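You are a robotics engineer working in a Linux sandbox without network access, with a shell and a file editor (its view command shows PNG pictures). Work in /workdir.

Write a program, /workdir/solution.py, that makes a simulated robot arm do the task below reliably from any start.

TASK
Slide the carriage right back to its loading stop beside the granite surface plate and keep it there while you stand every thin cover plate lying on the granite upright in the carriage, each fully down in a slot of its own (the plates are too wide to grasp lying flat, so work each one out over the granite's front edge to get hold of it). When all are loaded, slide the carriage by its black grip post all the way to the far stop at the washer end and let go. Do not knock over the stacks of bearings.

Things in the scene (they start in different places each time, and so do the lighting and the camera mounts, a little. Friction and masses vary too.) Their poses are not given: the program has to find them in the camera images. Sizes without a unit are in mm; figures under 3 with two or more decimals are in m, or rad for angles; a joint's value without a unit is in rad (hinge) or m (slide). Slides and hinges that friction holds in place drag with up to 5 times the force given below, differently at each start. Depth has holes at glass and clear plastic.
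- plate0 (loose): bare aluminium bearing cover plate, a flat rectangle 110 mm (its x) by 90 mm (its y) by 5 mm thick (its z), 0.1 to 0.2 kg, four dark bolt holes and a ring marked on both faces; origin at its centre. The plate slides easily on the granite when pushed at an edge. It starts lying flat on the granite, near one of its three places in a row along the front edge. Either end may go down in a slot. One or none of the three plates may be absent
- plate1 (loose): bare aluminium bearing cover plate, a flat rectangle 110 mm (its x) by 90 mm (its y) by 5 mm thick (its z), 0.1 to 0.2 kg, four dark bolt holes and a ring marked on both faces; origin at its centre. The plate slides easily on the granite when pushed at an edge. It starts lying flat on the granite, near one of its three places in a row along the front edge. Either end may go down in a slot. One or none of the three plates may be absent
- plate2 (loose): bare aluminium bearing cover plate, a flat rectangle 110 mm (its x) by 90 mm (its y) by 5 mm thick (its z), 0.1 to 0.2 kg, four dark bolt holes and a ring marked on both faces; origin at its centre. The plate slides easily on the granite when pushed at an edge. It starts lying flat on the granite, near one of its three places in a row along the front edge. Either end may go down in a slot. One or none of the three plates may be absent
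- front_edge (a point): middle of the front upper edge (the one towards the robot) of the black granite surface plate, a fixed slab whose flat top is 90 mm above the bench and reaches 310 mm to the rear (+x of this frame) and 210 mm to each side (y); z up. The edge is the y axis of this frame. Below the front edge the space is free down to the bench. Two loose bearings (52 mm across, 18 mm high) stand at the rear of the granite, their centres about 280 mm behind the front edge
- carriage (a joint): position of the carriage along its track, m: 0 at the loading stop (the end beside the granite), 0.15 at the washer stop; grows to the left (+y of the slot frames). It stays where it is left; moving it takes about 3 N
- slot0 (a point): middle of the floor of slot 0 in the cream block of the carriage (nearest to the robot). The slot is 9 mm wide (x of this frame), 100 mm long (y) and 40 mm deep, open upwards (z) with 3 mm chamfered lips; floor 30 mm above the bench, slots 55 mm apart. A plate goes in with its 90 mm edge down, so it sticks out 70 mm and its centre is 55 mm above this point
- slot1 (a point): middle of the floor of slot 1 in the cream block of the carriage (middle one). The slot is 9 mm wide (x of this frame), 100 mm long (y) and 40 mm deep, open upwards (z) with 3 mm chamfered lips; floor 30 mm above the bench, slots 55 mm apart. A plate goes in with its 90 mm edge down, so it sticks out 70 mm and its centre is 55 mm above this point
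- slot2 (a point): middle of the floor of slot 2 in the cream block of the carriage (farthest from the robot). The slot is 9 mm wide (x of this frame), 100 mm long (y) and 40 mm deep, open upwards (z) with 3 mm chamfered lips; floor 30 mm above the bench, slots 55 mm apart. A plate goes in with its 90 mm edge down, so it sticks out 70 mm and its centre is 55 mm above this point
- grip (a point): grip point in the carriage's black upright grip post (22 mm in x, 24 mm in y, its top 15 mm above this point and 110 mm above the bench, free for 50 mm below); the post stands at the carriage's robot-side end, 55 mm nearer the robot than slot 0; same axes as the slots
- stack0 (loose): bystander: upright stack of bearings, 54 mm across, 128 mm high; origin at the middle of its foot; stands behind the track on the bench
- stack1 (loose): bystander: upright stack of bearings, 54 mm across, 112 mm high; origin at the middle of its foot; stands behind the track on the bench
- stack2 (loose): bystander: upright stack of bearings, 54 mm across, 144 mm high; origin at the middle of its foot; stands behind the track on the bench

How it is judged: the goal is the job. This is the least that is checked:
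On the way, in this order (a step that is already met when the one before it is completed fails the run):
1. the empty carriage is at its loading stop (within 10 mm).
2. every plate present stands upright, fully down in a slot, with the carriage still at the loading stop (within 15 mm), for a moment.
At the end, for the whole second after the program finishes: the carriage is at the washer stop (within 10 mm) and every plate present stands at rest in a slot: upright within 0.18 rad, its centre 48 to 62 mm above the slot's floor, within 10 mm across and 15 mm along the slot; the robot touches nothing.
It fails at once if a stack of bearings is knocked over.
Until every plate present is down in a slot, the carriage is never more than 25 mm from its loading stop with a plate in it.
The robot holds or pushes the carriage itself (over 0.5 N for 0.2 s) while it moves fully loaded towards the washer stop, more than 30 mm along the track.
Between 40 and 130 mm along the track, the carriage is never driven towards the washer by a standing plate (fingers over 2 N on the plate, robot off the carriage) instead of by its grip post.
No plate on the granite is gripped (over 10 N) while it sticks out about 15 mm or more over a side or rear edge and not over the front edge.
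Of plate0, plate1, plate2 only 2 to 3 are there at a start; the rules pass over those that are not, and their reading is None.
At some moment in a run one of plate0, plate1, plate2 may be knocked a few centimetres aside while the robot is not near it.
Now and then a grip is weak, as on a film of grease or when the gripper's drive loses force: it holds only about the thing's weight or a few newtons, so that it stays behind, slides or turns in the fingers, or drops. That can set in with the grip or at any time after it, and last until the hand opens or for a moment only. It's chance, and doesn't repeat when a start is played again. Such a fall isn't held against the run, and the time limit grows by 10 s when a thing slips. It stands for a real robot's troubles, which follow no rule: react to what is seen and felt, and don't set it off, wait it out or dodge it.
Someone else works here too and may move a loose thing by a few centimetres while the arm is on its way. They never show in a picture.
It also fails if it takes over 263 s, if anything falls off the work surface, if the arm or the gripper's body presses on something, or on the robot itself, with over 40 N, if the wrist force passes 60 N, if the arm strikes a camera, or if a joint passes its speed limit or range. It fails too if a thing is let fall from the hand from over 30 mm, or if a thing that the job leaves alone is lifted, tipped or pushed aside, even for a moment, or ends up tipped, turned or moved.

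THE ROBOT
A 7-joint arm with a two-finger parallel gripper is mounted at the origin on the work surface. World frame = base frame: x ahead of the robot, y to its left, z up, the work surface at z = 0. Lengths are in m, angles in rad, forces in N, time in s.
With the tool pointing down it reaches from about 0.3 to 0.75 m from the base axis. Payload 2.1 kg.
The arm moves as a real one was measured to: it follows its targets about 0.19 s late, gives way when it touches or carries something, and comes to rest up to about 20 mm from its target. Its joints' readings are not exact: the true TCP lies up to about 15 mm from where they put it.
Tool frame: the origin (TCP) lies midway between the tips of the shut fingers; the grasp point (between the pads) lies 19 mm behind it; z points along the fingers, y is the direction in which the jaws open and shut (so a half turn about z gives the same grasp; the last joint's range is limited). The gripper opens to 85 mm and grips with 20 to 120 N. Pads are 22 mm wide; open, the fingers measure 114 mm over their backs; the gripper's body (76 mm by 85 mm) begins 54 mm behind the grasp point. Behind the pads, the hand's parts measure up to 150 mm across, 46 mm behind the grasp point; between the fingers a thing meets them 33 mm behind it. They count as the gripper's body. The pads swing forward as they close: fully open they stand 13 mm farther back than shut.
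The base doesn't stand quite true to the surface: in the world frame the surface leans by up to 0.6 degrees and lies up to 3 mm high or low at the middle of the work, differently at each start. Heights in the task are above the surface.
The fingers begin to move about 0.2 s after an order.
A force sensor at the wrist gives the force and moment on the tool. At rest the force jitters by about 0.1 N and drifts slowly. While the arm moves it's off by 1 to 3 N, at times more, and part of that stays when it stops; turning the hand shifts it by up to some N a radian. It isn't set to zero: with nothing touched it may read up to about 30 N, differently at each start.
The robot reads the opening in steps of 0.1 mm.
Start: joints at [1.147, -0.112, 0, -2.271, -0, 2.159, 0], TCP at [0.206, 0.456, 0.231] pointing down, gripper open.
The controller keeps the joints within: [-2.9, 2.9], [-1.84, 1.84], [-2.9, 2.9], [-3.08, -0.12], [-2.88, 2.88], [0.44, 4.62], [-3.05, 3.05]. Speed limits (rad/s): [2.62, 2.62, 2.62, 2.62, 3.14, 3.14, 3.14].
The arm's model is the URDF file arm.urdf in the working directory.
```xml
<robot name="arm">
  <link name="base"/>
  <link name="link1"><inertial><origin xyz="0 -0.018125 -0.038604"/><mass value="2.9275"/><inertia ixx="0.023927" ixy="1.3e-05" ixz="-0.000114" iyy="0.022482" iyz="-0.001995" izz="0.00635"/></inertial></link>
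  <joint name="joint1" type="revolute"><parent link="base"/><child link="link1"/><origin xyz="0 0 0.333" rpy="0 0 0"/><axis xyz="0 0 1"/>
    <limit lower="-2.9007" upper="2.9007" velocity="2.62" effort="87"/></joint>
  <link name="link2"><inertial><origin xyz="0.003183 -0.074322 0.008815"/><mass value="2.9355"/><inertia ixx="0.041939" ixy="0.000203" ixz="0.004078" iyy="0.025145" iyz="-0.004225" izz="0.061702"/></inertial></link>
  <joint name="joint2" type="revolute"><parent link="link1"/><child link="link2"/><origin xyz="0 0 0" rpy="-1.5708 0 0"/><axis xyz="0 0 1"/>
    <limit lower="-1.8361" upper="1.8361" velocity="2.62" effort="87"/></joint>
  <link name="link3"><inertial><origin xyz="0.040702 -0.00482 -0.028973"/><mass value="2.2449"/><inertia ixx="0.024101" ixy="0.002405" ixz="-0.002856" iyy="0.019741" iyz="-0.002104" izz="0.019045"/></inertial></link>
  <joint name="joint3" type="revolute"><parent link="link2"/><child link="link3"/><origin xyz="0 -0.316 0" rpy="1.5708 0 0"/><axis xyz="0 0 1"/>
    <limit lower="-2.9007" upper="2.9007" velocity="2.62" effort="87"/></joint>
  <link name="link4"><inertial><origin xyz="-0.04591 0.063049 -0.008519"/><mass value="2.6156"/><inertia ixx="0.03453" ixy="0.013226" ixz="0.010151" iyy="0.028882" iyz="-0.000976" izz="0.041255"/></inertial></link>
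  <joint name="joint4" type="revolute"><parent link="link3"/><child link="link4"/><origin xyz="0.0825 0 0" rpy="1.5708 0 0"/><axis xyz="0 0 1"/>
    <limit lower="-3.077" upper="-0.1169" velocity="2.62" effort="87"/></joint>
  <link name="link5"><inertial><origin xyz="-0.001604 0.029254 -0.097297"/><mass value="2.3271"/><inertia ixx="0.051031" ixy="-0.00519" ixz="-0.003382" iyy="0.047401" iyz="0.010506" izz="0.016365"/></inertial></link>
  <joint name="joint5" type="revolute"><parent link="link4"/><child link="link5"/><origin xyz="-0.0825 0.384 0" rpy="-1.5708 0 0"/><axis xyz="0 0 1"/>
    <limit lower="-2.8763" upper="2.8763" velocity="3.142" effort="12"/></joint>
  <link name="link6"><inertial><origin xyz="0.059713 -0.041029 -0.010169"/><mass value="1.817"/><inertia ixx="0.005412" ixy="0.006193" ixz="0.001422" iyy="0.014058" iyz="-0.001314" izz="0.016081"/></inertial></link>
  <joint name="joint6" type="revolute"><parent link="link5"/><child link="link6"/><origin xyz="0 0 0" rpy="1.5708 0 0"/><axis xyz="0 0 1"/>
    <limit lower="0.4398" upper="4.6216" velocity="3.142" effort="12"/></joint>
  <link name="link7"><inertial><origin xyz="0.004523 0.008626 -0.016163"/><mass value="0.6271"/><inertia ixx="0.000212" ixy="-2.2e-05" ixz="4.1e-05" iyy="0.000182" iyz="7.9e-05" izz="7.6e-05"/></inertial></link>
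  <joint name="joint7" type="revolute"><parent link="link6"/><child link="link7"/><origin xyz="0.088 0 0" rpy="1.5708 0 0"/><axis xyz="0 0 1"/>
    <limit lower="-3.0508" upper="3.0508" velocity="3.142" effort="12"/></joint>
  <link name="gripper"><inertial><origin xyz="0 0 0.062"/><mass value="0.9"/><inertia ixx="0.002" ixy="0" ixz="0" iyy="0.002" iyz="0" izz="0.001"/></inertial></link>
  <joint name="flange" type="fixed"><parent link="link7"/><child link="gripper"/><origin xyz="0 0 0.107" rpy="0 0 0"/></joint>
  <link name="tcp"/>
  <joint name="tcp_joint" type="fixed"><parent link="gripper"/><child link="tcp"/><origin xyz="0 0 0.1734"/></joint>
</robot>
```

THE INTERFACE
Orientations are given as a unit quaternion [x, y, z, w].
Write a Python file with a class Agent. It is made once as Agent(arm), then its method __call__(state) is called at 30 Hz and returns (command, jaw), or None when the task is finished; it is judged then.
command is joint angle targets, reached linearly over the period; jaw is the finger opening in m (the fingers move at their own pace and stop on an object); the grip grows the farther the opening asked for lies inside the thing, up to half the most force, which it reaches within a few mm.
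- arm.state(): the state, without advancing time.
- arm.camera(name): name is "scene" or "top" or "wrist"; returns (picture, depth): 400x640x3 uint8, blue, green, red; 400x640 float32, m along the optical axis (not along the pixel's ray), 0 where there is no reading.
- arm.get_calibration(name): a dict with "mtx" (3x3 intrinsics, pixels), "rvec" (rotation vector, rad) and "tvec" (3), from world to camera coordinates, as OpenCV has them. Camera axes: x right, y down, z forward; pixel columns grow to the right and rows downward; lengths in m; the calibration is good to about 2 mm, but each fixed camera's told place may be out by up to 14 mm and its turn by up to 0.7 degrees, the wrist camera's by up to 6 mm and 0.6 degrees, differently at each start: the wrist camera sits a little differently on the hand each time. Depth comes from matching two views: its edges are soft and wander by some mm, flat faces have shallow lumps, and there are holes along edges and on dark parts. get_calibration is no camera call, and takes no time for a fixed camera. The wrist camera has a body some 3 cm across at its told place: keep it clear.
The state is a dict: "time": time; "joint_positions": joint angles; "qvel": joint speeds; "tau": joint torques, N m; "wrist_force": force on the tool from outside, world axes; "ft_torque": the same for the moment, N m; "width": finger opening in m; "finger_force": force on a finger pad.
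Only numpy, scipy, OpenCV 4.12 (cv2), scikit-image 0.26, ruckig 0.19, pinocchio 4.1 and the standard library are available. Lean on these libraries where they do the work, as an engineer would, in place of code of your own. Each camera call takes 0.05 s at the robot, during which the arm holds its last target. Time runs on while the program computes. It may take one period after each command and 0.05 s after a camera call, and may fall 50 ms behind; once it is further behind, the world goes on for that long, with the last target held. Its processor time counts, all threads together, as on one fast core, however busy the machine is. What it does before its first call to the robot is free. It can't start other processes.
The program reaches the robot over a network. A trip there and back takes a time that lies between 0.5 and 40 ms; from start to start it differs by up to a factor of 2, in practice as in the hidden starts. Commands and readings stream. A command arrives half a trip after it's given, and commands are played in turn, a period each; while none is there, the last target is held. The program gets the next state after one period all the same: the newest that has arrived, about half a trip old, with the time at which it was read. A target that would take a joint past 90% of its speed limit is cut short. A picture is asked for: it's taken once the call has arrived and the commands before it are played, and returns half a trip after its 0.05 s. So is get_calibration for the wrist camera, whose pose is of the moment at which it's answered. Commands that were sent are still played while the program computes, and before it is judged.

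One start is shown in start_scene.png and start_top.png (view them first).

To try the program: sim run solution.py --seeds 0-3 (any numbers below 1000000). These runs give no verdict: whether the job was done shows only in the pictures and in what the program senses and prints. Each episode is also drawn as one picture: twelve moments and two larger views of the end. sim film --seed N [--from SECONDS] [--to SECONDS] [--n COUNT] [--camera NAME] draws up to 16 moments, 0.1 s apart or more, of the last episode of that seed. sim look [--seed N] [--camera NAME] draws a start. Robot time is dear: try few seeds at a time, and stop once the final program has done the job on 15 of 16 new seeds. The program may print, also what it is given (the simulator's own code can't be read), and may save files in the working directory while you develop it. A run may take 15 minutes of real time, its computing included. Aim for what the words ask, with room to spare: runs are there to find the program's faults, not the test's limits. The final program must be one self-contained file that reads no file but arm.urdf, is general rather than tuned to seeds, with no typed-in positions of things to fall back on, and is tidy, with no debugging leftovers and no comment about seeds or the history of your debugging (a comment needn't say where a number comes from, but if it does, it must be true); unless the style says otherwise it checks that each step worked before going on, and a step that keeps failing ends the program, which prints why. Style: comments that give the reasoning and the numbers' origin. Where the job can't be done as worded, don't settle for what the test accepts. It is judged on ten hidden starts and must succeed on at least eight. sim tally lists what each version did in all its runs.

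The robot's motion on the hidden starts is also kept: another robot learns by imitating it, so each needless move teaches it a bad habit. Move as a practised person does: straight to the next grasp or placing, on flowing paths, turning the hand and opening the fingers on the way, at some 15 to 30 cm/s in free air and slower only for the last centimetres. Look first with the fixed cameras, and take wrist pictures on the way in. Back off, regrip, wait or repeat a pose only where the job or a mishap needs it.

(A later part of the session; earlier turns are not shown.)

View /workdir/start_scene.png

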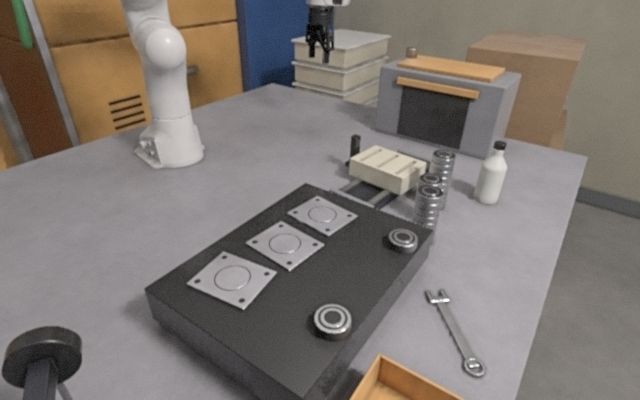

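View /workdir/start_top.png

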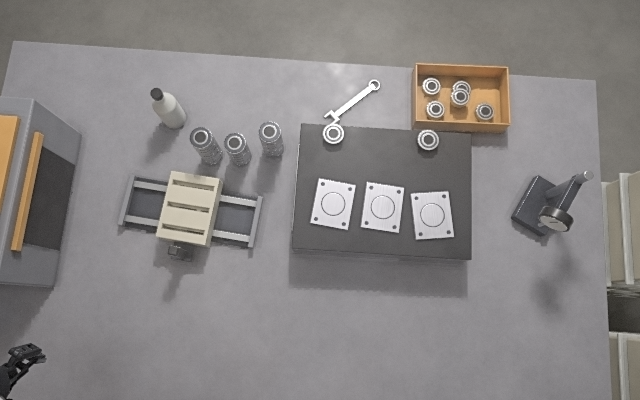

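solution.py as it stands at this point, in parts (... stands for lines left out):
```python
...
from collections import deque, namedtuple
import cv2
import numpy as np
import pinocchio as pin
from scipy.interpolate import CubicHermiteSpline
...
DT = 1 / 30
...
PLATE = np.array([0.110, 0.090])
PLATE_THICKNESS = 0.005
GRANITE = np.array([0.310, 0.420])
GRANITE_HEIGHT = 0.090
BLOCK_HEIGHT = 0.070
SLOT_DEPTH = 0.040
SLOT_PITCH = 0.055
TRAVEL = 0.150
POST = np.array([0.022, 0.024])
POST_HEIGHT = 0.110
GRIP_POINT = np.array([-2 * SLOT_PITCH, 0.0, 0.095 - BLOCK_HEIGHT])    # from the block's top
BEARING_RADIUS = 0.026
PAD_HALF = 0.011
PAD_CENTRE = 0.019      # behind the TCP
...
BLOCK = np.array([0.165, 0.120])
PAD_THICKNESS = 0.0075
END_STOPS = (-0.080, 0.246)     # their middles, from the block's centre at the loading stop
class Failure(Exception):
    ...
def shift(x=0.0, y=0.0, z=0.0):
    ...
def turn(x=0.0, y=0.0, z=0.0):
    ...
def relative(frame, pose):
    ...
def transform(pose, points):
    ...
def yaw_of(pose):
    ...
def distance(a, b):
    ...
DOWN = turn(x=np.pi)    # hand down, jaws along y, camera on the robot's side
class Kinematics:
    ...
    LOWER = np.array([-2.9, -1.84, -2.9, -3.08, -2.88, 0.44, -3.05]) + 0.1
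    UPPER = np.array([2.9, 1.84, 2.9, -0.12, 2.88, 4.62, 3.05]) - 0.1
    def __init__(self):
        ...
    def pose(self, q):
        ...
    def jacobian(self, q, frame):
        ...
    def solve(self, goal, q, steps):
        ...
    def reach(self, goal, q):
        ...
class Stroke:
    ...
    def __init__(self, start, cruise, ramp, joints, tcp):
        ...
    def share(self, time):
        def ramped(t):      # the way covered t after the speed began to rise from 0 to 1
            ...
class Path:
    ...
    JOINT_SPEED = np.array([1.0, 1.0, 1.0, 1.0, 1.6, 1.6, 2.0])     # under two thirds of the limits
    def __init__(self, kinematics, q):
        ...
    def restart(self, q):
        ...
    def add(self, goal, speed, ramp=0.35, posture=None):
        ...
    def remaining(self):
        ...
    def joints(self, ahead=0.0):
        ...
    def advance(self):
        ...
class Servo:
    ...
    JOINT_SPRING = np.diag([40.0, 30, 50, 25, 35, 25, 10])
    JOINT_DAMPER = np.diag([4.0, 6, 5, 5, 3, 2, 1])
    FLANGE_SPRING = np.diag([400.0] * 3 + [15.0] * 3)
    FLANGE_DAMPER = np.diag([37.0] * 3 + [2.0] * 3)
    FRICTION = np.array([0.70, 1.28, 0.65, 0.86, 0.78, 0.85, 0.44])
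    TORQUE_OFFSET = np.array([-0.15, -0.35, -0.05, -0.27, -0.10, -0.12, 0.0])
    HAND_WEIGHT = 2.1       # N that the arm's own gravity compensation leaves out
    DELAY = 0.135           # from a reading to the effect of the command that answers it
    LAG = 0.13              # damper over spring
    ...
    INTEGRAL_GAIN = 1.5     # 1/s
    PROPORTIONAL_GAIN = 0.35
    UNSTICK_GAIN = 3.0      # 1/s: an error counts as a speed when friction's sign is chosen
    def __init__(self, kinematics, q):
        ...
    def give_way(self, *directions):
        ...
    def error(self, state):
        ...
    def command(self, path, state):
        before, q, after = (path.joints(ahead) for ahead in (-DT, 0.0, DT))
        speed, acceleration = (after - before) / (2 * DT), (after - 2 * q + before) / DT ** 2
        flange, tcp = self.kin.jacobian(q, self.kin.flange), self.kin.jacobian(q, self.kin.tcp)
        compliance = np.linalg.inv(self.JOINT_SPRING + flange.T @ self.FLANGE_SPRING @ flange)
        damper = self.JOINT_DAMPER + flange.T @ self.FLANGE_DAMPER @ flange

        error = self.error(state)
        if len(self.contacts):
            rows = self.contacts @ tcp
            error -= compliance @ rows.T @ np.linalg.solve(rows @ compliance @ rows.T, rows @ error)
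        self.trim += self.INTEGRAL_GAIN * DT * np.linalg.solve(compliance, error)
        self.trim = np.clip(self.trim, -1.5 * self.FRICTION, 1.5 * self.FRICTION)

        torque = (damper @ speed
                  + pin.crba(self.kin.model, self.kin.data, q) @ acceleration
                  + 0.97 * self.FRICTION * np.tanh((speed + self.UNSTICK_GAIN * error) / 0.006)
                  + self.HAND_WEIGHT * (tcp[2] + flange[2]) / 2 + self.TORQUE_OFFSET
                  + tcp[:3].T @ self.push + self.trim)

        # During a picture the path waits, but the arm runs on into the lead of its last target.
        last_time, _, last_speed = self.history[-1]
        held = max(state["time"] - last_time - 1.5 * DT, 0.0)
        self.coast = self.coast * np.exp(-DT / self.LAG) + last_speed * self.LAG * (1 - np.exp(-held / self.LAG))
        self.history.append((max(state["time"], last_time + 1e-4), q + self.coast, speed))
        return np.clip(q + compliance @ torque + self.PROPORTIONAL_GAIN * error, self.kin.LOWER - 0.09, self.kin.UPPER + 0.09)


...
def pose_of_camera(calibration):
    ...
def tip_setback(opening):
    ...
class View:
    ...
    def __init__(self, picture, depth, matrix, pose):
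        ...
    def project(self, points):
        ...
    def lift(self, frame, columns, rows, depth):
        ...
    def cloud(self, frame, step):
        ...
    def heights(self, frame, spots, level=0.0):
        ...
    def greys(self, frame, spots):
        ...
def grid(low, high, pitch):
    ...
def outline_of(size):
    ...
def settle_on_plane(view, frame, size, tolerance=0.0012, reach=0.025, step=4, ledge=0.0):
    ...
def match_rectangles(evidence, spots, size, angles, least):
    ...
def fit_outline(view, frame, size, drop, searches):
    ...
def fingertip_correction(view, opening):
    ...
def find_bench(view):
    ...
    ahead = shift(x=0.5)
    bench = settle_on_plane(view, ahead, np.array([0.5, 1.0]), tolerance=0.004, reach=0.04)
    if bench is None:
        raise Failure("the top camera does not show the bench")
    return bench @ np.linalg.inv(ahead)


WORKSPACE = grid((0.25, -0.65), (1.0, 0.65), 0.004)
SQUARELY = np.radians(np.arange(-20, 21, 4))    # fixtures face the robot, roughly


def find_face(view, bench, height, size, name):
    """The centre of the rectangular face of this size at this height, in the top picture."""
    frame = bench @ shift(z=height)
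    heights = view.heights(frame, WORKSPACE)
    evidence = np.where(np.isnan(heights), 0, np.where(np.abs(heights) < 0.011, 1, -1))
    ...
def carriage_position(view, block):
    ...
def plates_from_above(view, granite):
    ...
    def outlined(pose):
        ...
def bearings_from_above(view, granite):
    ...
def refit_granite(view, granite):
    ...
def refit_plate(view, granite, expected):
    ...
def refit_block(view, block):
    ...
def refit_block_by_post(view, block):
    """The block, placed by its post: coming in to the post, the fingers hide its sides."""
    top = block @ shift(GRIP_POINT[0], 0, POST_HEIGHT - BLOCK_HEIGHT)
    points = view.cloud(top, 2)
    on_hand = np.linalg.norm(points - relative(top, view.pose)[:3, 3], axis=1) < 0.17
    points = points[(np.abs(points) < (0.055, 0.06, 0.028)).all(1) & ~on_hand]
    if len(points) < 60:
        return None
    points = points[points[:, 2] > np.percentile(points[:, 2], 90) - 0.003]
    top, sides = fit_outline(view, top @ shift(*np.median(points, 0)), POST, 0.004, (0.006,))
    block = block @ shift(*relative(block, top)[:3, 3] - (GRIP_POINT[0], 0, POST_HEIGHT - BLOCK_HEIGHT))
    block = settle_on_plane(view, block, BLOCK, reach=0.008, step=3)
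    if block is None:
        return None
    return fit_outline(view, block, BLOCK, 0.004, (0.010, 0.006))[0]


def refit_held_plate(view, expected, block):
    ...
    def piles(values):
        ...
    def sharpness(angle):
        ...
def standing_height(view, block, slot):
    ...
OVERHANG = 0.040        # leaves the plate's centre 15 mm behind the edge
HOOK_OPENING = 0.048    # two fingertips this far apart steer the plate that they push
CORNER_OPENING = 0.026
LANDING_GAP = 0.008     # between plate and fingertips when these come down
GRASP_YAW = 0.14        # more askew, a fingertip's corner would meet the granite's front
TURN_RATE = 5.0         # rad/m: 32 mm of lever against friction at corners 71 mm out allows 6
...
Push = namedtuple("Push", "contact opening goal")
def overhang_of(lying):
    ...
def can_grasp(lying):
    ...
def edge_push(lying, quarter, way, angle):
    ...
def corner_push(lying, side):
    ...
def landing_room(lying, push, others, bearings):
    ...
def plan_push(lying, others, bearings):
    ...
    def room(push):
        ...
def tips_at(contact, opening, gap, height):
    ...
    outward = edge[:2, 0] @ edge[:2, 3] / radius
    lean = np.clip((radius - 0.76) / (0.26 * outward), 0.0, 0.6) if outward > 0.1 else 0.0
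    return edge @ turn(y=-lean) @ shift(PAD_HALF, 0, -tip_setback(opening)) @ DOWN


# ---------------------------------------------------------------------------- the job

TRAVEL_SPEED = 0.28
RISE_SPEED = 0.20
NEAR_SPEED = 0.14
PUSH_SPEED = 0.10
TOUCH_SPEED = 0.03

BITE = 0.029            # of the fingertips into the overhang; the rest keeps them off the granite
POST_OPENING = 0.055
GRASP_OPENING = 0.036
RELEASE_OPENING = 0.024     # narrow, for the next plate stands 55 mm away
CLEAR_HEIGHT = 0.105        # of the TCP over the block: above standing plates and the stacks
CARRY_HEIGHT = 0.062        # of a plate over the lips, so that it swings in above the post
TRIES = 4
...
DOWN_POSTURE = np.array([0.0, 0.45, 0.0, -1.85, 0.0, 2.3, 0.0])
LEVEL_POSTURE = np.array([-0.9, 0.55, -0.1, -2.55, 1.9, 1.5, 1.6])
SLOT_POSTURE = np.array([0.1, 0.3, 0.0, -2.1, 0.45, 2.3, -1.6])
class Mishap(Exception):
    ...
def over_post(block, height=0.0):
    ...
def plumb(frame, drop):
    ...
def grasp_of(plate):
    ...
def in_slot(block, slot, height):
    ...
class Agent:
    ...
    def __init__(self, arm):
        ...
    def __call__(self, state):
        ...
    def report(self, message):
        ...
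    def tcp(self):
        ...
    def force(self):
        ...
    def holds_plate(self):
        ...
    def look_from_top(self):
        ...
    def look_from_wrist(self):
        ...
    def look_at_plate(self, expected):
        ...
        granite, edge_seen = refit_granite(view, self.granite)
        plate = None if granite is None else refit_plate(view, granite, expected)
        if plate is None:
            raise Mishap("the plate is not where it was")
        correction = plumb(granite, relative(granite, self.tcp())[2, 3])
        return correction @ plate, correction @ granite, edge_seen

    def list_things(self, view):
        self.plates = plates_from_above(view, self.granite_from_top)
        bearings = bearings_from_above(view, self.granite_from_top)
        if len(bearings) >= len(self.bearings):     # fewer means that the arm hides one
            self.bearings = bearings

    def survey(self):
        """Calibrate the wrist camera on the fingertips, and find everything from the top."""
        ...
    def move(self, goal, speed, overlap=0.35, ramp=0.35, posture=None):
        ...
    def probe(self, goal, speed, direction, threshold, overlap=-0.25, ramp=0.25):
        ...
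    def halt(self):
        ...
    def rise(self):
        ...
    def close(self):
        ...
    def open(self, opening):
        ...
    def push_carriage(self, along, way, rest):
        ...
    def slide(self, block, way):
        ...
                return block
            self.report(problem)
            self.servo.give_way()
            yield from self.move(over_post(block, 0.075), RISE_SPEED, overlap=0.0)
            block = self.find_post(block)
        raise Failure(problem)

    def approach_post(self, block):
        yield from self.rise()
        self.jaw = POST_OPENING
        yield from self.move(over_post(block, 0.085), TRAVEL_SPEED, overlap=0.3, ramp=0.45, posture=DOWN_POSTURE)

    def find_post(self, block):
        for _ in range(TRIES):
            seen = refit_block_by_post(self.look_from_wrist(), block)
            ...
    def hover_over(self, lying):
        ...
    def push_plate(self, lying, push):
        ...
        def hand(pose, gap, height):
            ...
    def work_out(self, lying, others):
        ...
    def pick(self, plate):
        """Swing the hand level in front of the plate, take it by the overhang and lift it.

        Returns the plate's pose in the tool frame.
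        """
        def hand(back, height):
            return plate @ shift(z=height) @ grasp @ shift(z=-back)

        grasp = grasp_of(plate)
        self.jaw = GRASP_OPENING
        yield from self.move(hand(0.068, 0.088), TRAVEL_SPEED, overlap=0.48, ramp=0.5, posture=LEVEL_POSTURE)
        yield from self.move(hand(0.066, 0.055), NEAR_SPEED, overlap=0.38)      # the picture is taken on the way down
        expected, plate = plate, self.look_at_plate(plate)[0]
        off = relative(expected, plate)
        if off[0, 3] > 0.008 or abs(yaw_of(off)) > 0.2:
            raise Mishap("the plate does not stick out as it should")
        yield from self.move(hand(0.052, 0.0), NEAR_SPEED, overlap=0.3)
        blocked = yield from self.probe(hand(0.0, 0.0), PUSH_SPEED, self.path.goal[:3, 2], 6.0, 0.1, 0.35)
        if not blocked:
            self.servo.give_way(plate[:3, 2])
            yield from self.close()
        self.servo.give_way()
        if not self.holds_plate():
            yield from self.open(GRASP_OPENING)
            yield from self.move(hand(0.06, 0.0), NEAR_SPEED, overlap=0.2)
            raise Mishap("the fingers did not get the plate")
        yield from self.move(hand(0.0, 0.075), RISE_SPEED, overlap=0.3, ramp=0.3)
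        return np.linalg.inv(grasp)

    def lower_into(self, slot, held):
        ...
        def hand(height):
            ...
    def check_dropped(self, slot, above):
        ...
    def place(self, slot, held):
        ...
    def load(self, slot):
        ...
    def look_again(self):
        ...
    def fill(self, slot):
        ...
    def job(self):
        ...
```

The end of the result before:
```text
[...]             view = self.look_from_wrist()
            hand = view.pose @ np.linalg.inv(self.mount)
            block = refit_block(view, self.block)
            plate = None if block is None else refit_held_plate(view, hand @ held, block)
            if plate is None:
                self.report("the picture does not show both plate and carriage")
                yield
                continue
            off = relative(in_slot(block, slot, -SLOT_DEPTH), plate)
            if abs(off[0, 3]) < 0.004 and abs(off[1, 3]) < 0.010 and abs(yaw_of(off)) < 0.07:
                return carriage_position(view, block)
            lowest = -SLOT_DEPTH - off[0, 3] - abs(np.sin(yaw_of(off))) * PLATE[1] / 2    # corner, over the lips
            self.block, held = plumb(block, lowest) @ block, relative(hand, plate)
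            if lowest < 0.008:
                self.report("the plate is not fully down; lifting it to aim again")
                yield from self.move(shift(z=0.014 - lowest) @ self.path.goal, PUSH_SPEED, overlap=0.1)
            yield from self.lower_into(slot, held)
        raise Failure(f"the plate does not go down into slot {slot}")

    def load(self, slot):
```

```bash
cd /workdir && sed -n 1100,1160p solution.py; sim tally; awk 'length>112{print FILENAME": "FNR": "length}' solution.py
```

```text
    def load(self, slot):
        """One try at loading a plate: the one nearest the carriage, so none is carried over another."""
        *others, lying = sorted(self.plates, key=lambda pose: pose[1, 3])
        lying = yield from self.work_out(lying, others)
        held = yield from self.pick(self.granite @ lying)
        way = yield from self.place(slot, held)
        self.jaw = RELEASE_OPENING
        yield
        self.list_things(self.look_from_top())    # while the fingers start
        yield from self.open(RELEASE_OPENING)
        return way

    def look_again(self):
        """Take the arm out of the top camera's way, to the carriage, and find the plates anew."""
        yield from self.rise()
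        aside = self.block @ shift(z=CLEAR_HEIGHT + 0.02) @ DOWN
        if distance(self.path.goal, aside) > 0.1:
            yield from self.move(aside, TRAVEL_SPEED, overlap=0.0, ramp=0.5, posture=DOWN_POSTURE)
        self.list_things(self.look_from_top())

    def fill(self, slot):
        """Try at plates until one stands in the slot; returns what `place` does."""
        for _ in range(TRIES):
            if not self.plates:
                yield from self.look_again()
            if not self.plates:
                raise Failure("a plate is neither on the granite nor in a slot, and cannot be picked up elsewhere")
            yield from self.rise()
            try:
                return (yield from self.load(slot))
            except Mishap as mishap:
                self.report(mishap)
                self.plates = []
        raise Failure(f"no plate got into slot {slot} in {TRIES} tries")

    def job(self):
        self.block, way = self.survey()
        count = len(self.plates)
        yield from self.approach_post(self.block)
        block = self.find_post(self.block)
        # What the top camera is out by at the carriage holds roughly at the granite too.
        self.granite = shift(*(block - self.block)[:3, 3]) @ self.granite_from_top
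        yield from self.move(over_post(block, 0.05), NEAR_SPEED)    # lines up before the tips pass the post's top
        self.block = loading = yield from self.slide(block, -max(way, 0.001))

        # Far slots first, so no plate passes over another; with two plates the hand keeps off the stacks.
        slots, loaded = ([2, 1, 0] if count == 3 else [1, 0, 2]), 0
        while loaded < count or (self.plates and loaded < len(slots)):
            way = yield from self.fill(slots[loaded])
            loaded += 1
            if way is not None and way > 0.008:
                self.report("the carriage has left its loading stop")
                yield from self.approach_post(loading @ shift(y=way))
                self.block = loading = yield from self.slide(loading @ shift(y=way), -way)

        yield from self.approach_post(loading)
        washer = yield from self.slide(loading, TRAVEL)
        self.servo.give_way()
        yield from self.move(over_post(washer, 0.08), RISE_SPEED, overlap=-0.1)
        self.report(f"done: {loaded} plates stand in the carriage at the washer stop")
version 1, dev/cap.py: 6 runs, on seeds 0-5; peak wrist force 0 N, highest fall 0 mm, largest shift of a thing to be left alone 0 mm
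version 2, dev/ex.py: 2 runs, on seeds 1-2; peak wrist force 1 N, highest fall 0 mm, largest shift of a thing to be left alone 0 mm
version 3, dev/w.py: 1 runs, on seeds 2; peak wrist force 15 N, highest fall 6 mm, largest shift of a thing to be left alone 0 mm
version 4, dev/e2.py: 1 runs, on seeds 3; peak wrist force 12 N, highest fall 0 mm, largest shift of a thing to be left alone 0 mm
version 5, dev/w.py: 11 runs, on seeds 3-12; peak wrist force 24 N, highest fall 0 mm, largest shift of a thing to be left alone 0 mm
version 6, dev/w.py: 16 runs, on seeds 11-25; peak wrist force 24 N, highest fall 0 mm, largest shift of a thing to be left alone 0 mm
version 7, dev/cap.py: 30 runs, on seeds 100-129; peak wrist force 0 N, highest fall 0 mm, largest shift of a thing to be left alone 0 mm
version 8, dev/e3.py: 2 runs, on seeds 15,22; peak wrist force 24 N, highest fall 8 mm, largest shift of a thing to be left alone 0 mm
version 9, dev/e3.py: 2 runs, on seeds 15,22; peak wrist force 24 N, highest fall 27 mm, largest shift of a thing to be left alone 0 mm
The program as it stands hasn't run.
solution.py: 249: 113
solution.py: 251: 126
solution.py: 637: 113
solution.py: 919: 114
solution.py: 943: 113
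solution.py: 957: 113
solution.py: 1017: 118
solution.py: 1092: 113
solution.py: 1126: 115
solution.py: 1142: 114
```

```bash
cd /workdir && cp solution.py dev/solution_before_tidy.py && python - <<'E'
s=open('solution.py').read()
def rep(a,b):
    global s
    assert s.count(a)==1,(a,s.count(a))
    s=s.replace(a,b)
rep("""        self.coast = self.coast * np.exp(-DT / self.LAG) + last_speed * self.LAG * (1 - np.exp(-held / self.LAG))
""","""        run_on = last_speed * self.LAG * (1 - np.exp(-held / self.LAG))
        self.coast = self.coast * np.exp(-DT / self.LAG) + run_on
""")
rep("""        return np.clip(q + compliance @ torque + self.PROPORTIONAL_GAIN * error, self.kin.LOWER - 0.09, self.kin.UPPER + 0.09)
""","""        target = q + compliance @ torque + self.PROPORTIONAL_GAIN * error
        return np.clip(target, self.kin.LOWER - 0.09, self.kin.UPPER + 0.09)
""")
rep("""    top, sides = fit_outline(view, top @ shift(*np.median(points, 0)), POST, 0.004, (0.006,))
""","""    top = fit_outline(view, top @ shift(*np.median(points, 0)), POST, 0.004, (0.006,))[0]
""")
rep("""WORKSPACE = grid((0.25, -0.65), (1.0, 0.65), 0.004)
SQUARELY = np.radians(np.arange(-20, 21, 4))    # fixtures face the robot, roughly
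""","""# Fixtures are searched for over all the bench that the arm can reach, facing the robot roughly.
WORKSPACE = grid((0.25, -0.65), (1.0, 0.65), 0.004)
SQUARELY = np.radians(np.arange(-20, 21, 4))
""")
rep("""        yield from self.move(hand(0.066, 0.055), NEAR_SPEED, overlap=0.38)      # the picture is taken on the way down
""","""        yield from self.move(hand(0.066, 0.055), NEAR_SPEED, overlap=0.38)  # looks on the way down
""")
rep("""TRAVEL_SPEED = 0.28
RISE_SPEED = 0.20
NEAR_SPEED = 0.14
PUSH_SPEED = 0.10
TOUCH_SPEED = 0.03
""","""# In m/s. Contact is sought at 30 mm/s: the arm's 0.19 s of lag then presses it on by only 6 mm.
TRAVEL_SPEED = 0.28
RISE_SPEED = 0.20
NEAR_SPEED = 0.14
PUSH_SPEED = 0.10
TOUCH_SPEED = 0.03
""")
rep("""    def job(self):
        self.block, way""","""    def job(self):
        \"\"\"Bring the carriage back, fill a slot for every plate, and send it to the washer.\"\"\"
        self.block, way""")
rep("""    def approach_post(self, block):
""","""    def approach_post(self, block):
        \"\"\"Come in over the post, high enough to clear standing plates, opening on the way.\"\"\"
""")
rep("""    def list_things(self, view):
""","""    def list_things(self, view):
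        \"\"\"Note the plates and bearings that a top picture shows on the granite.\"\"\"
""")
open('solution.py','w').write(s)
E
python -c "import ast;ast.parse(open('/workdir/solution.py').read())"; python -m pyflakes solution.py 2>/dev/null; md5sum solution.py; sim run solution.py --seeds 200-203
```

```text
763fd467f566e9eee73bb60ae54fc1a0  solution.py
seed 200: ran (52.59 s, 0.42 s of it while the program computed)
  peaks (forces smoothed over 0.04 s; joint_speed as a share of its limit): {'wrist_N': 19.35, 'joint_speed': 0.69}
  printed:
    51.3 s: done: 3 plates stand in the carriage at the washer stop
seed 201: ran (40.18 s, 0.31 s of it while the program computed)
  peaks (forces smoothed over 0.04 s; joint_speed as a share of its limit): {'wrist_N': 20.57, 'joint_speed': 0.7}; upsets: ['plate2 knocked at 10.1 s']
  printed:
    38.9 s: done: 2 plates stand in the carriage at the washer stop
seed 202: ran (53.08 s, 0.33 s of it while the program computed)
  peaks (forces smoothed over 0.04 s; joint_speed as a share of its limit): {'wrist_N': 20.62, 'joint_speed': 0.7}; upsets: ['plate0 knocked at 32.9 s']
  printed:
    51.8 s: done: 3 plates stand in the carriage at the washer stop
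seed 203: ran (39.11 s, 0.28 s of it while the program computed)
  peaks (forces smoothed over 0.04 s; joint_speed as a share of its limit): {'wrist_N': 22.62, 'joint_speed': 0.69}; upsets: ['plate2 knocked at 19.7 s']
  printed:
    37.8 s: done: 2 plates stand in the carriage at the washer stop
seed 200 drawn, picture: /workdir/pics/film_75_200.png
seed 201 drawn, picture: /workdir/pics/film_75_201.png
seed 202 drawn, picture: /workdir/pics/film_75_202.png
seed 203 drawn, picture: /workdir/pics/film_75_203.png
4 run
```

View /workdir/pics/film_75_200.png

View /workdir/pics/film_75_201.png

View /workdir/pics/film_75_202.png

View /workdir/pics/film_75_203.png

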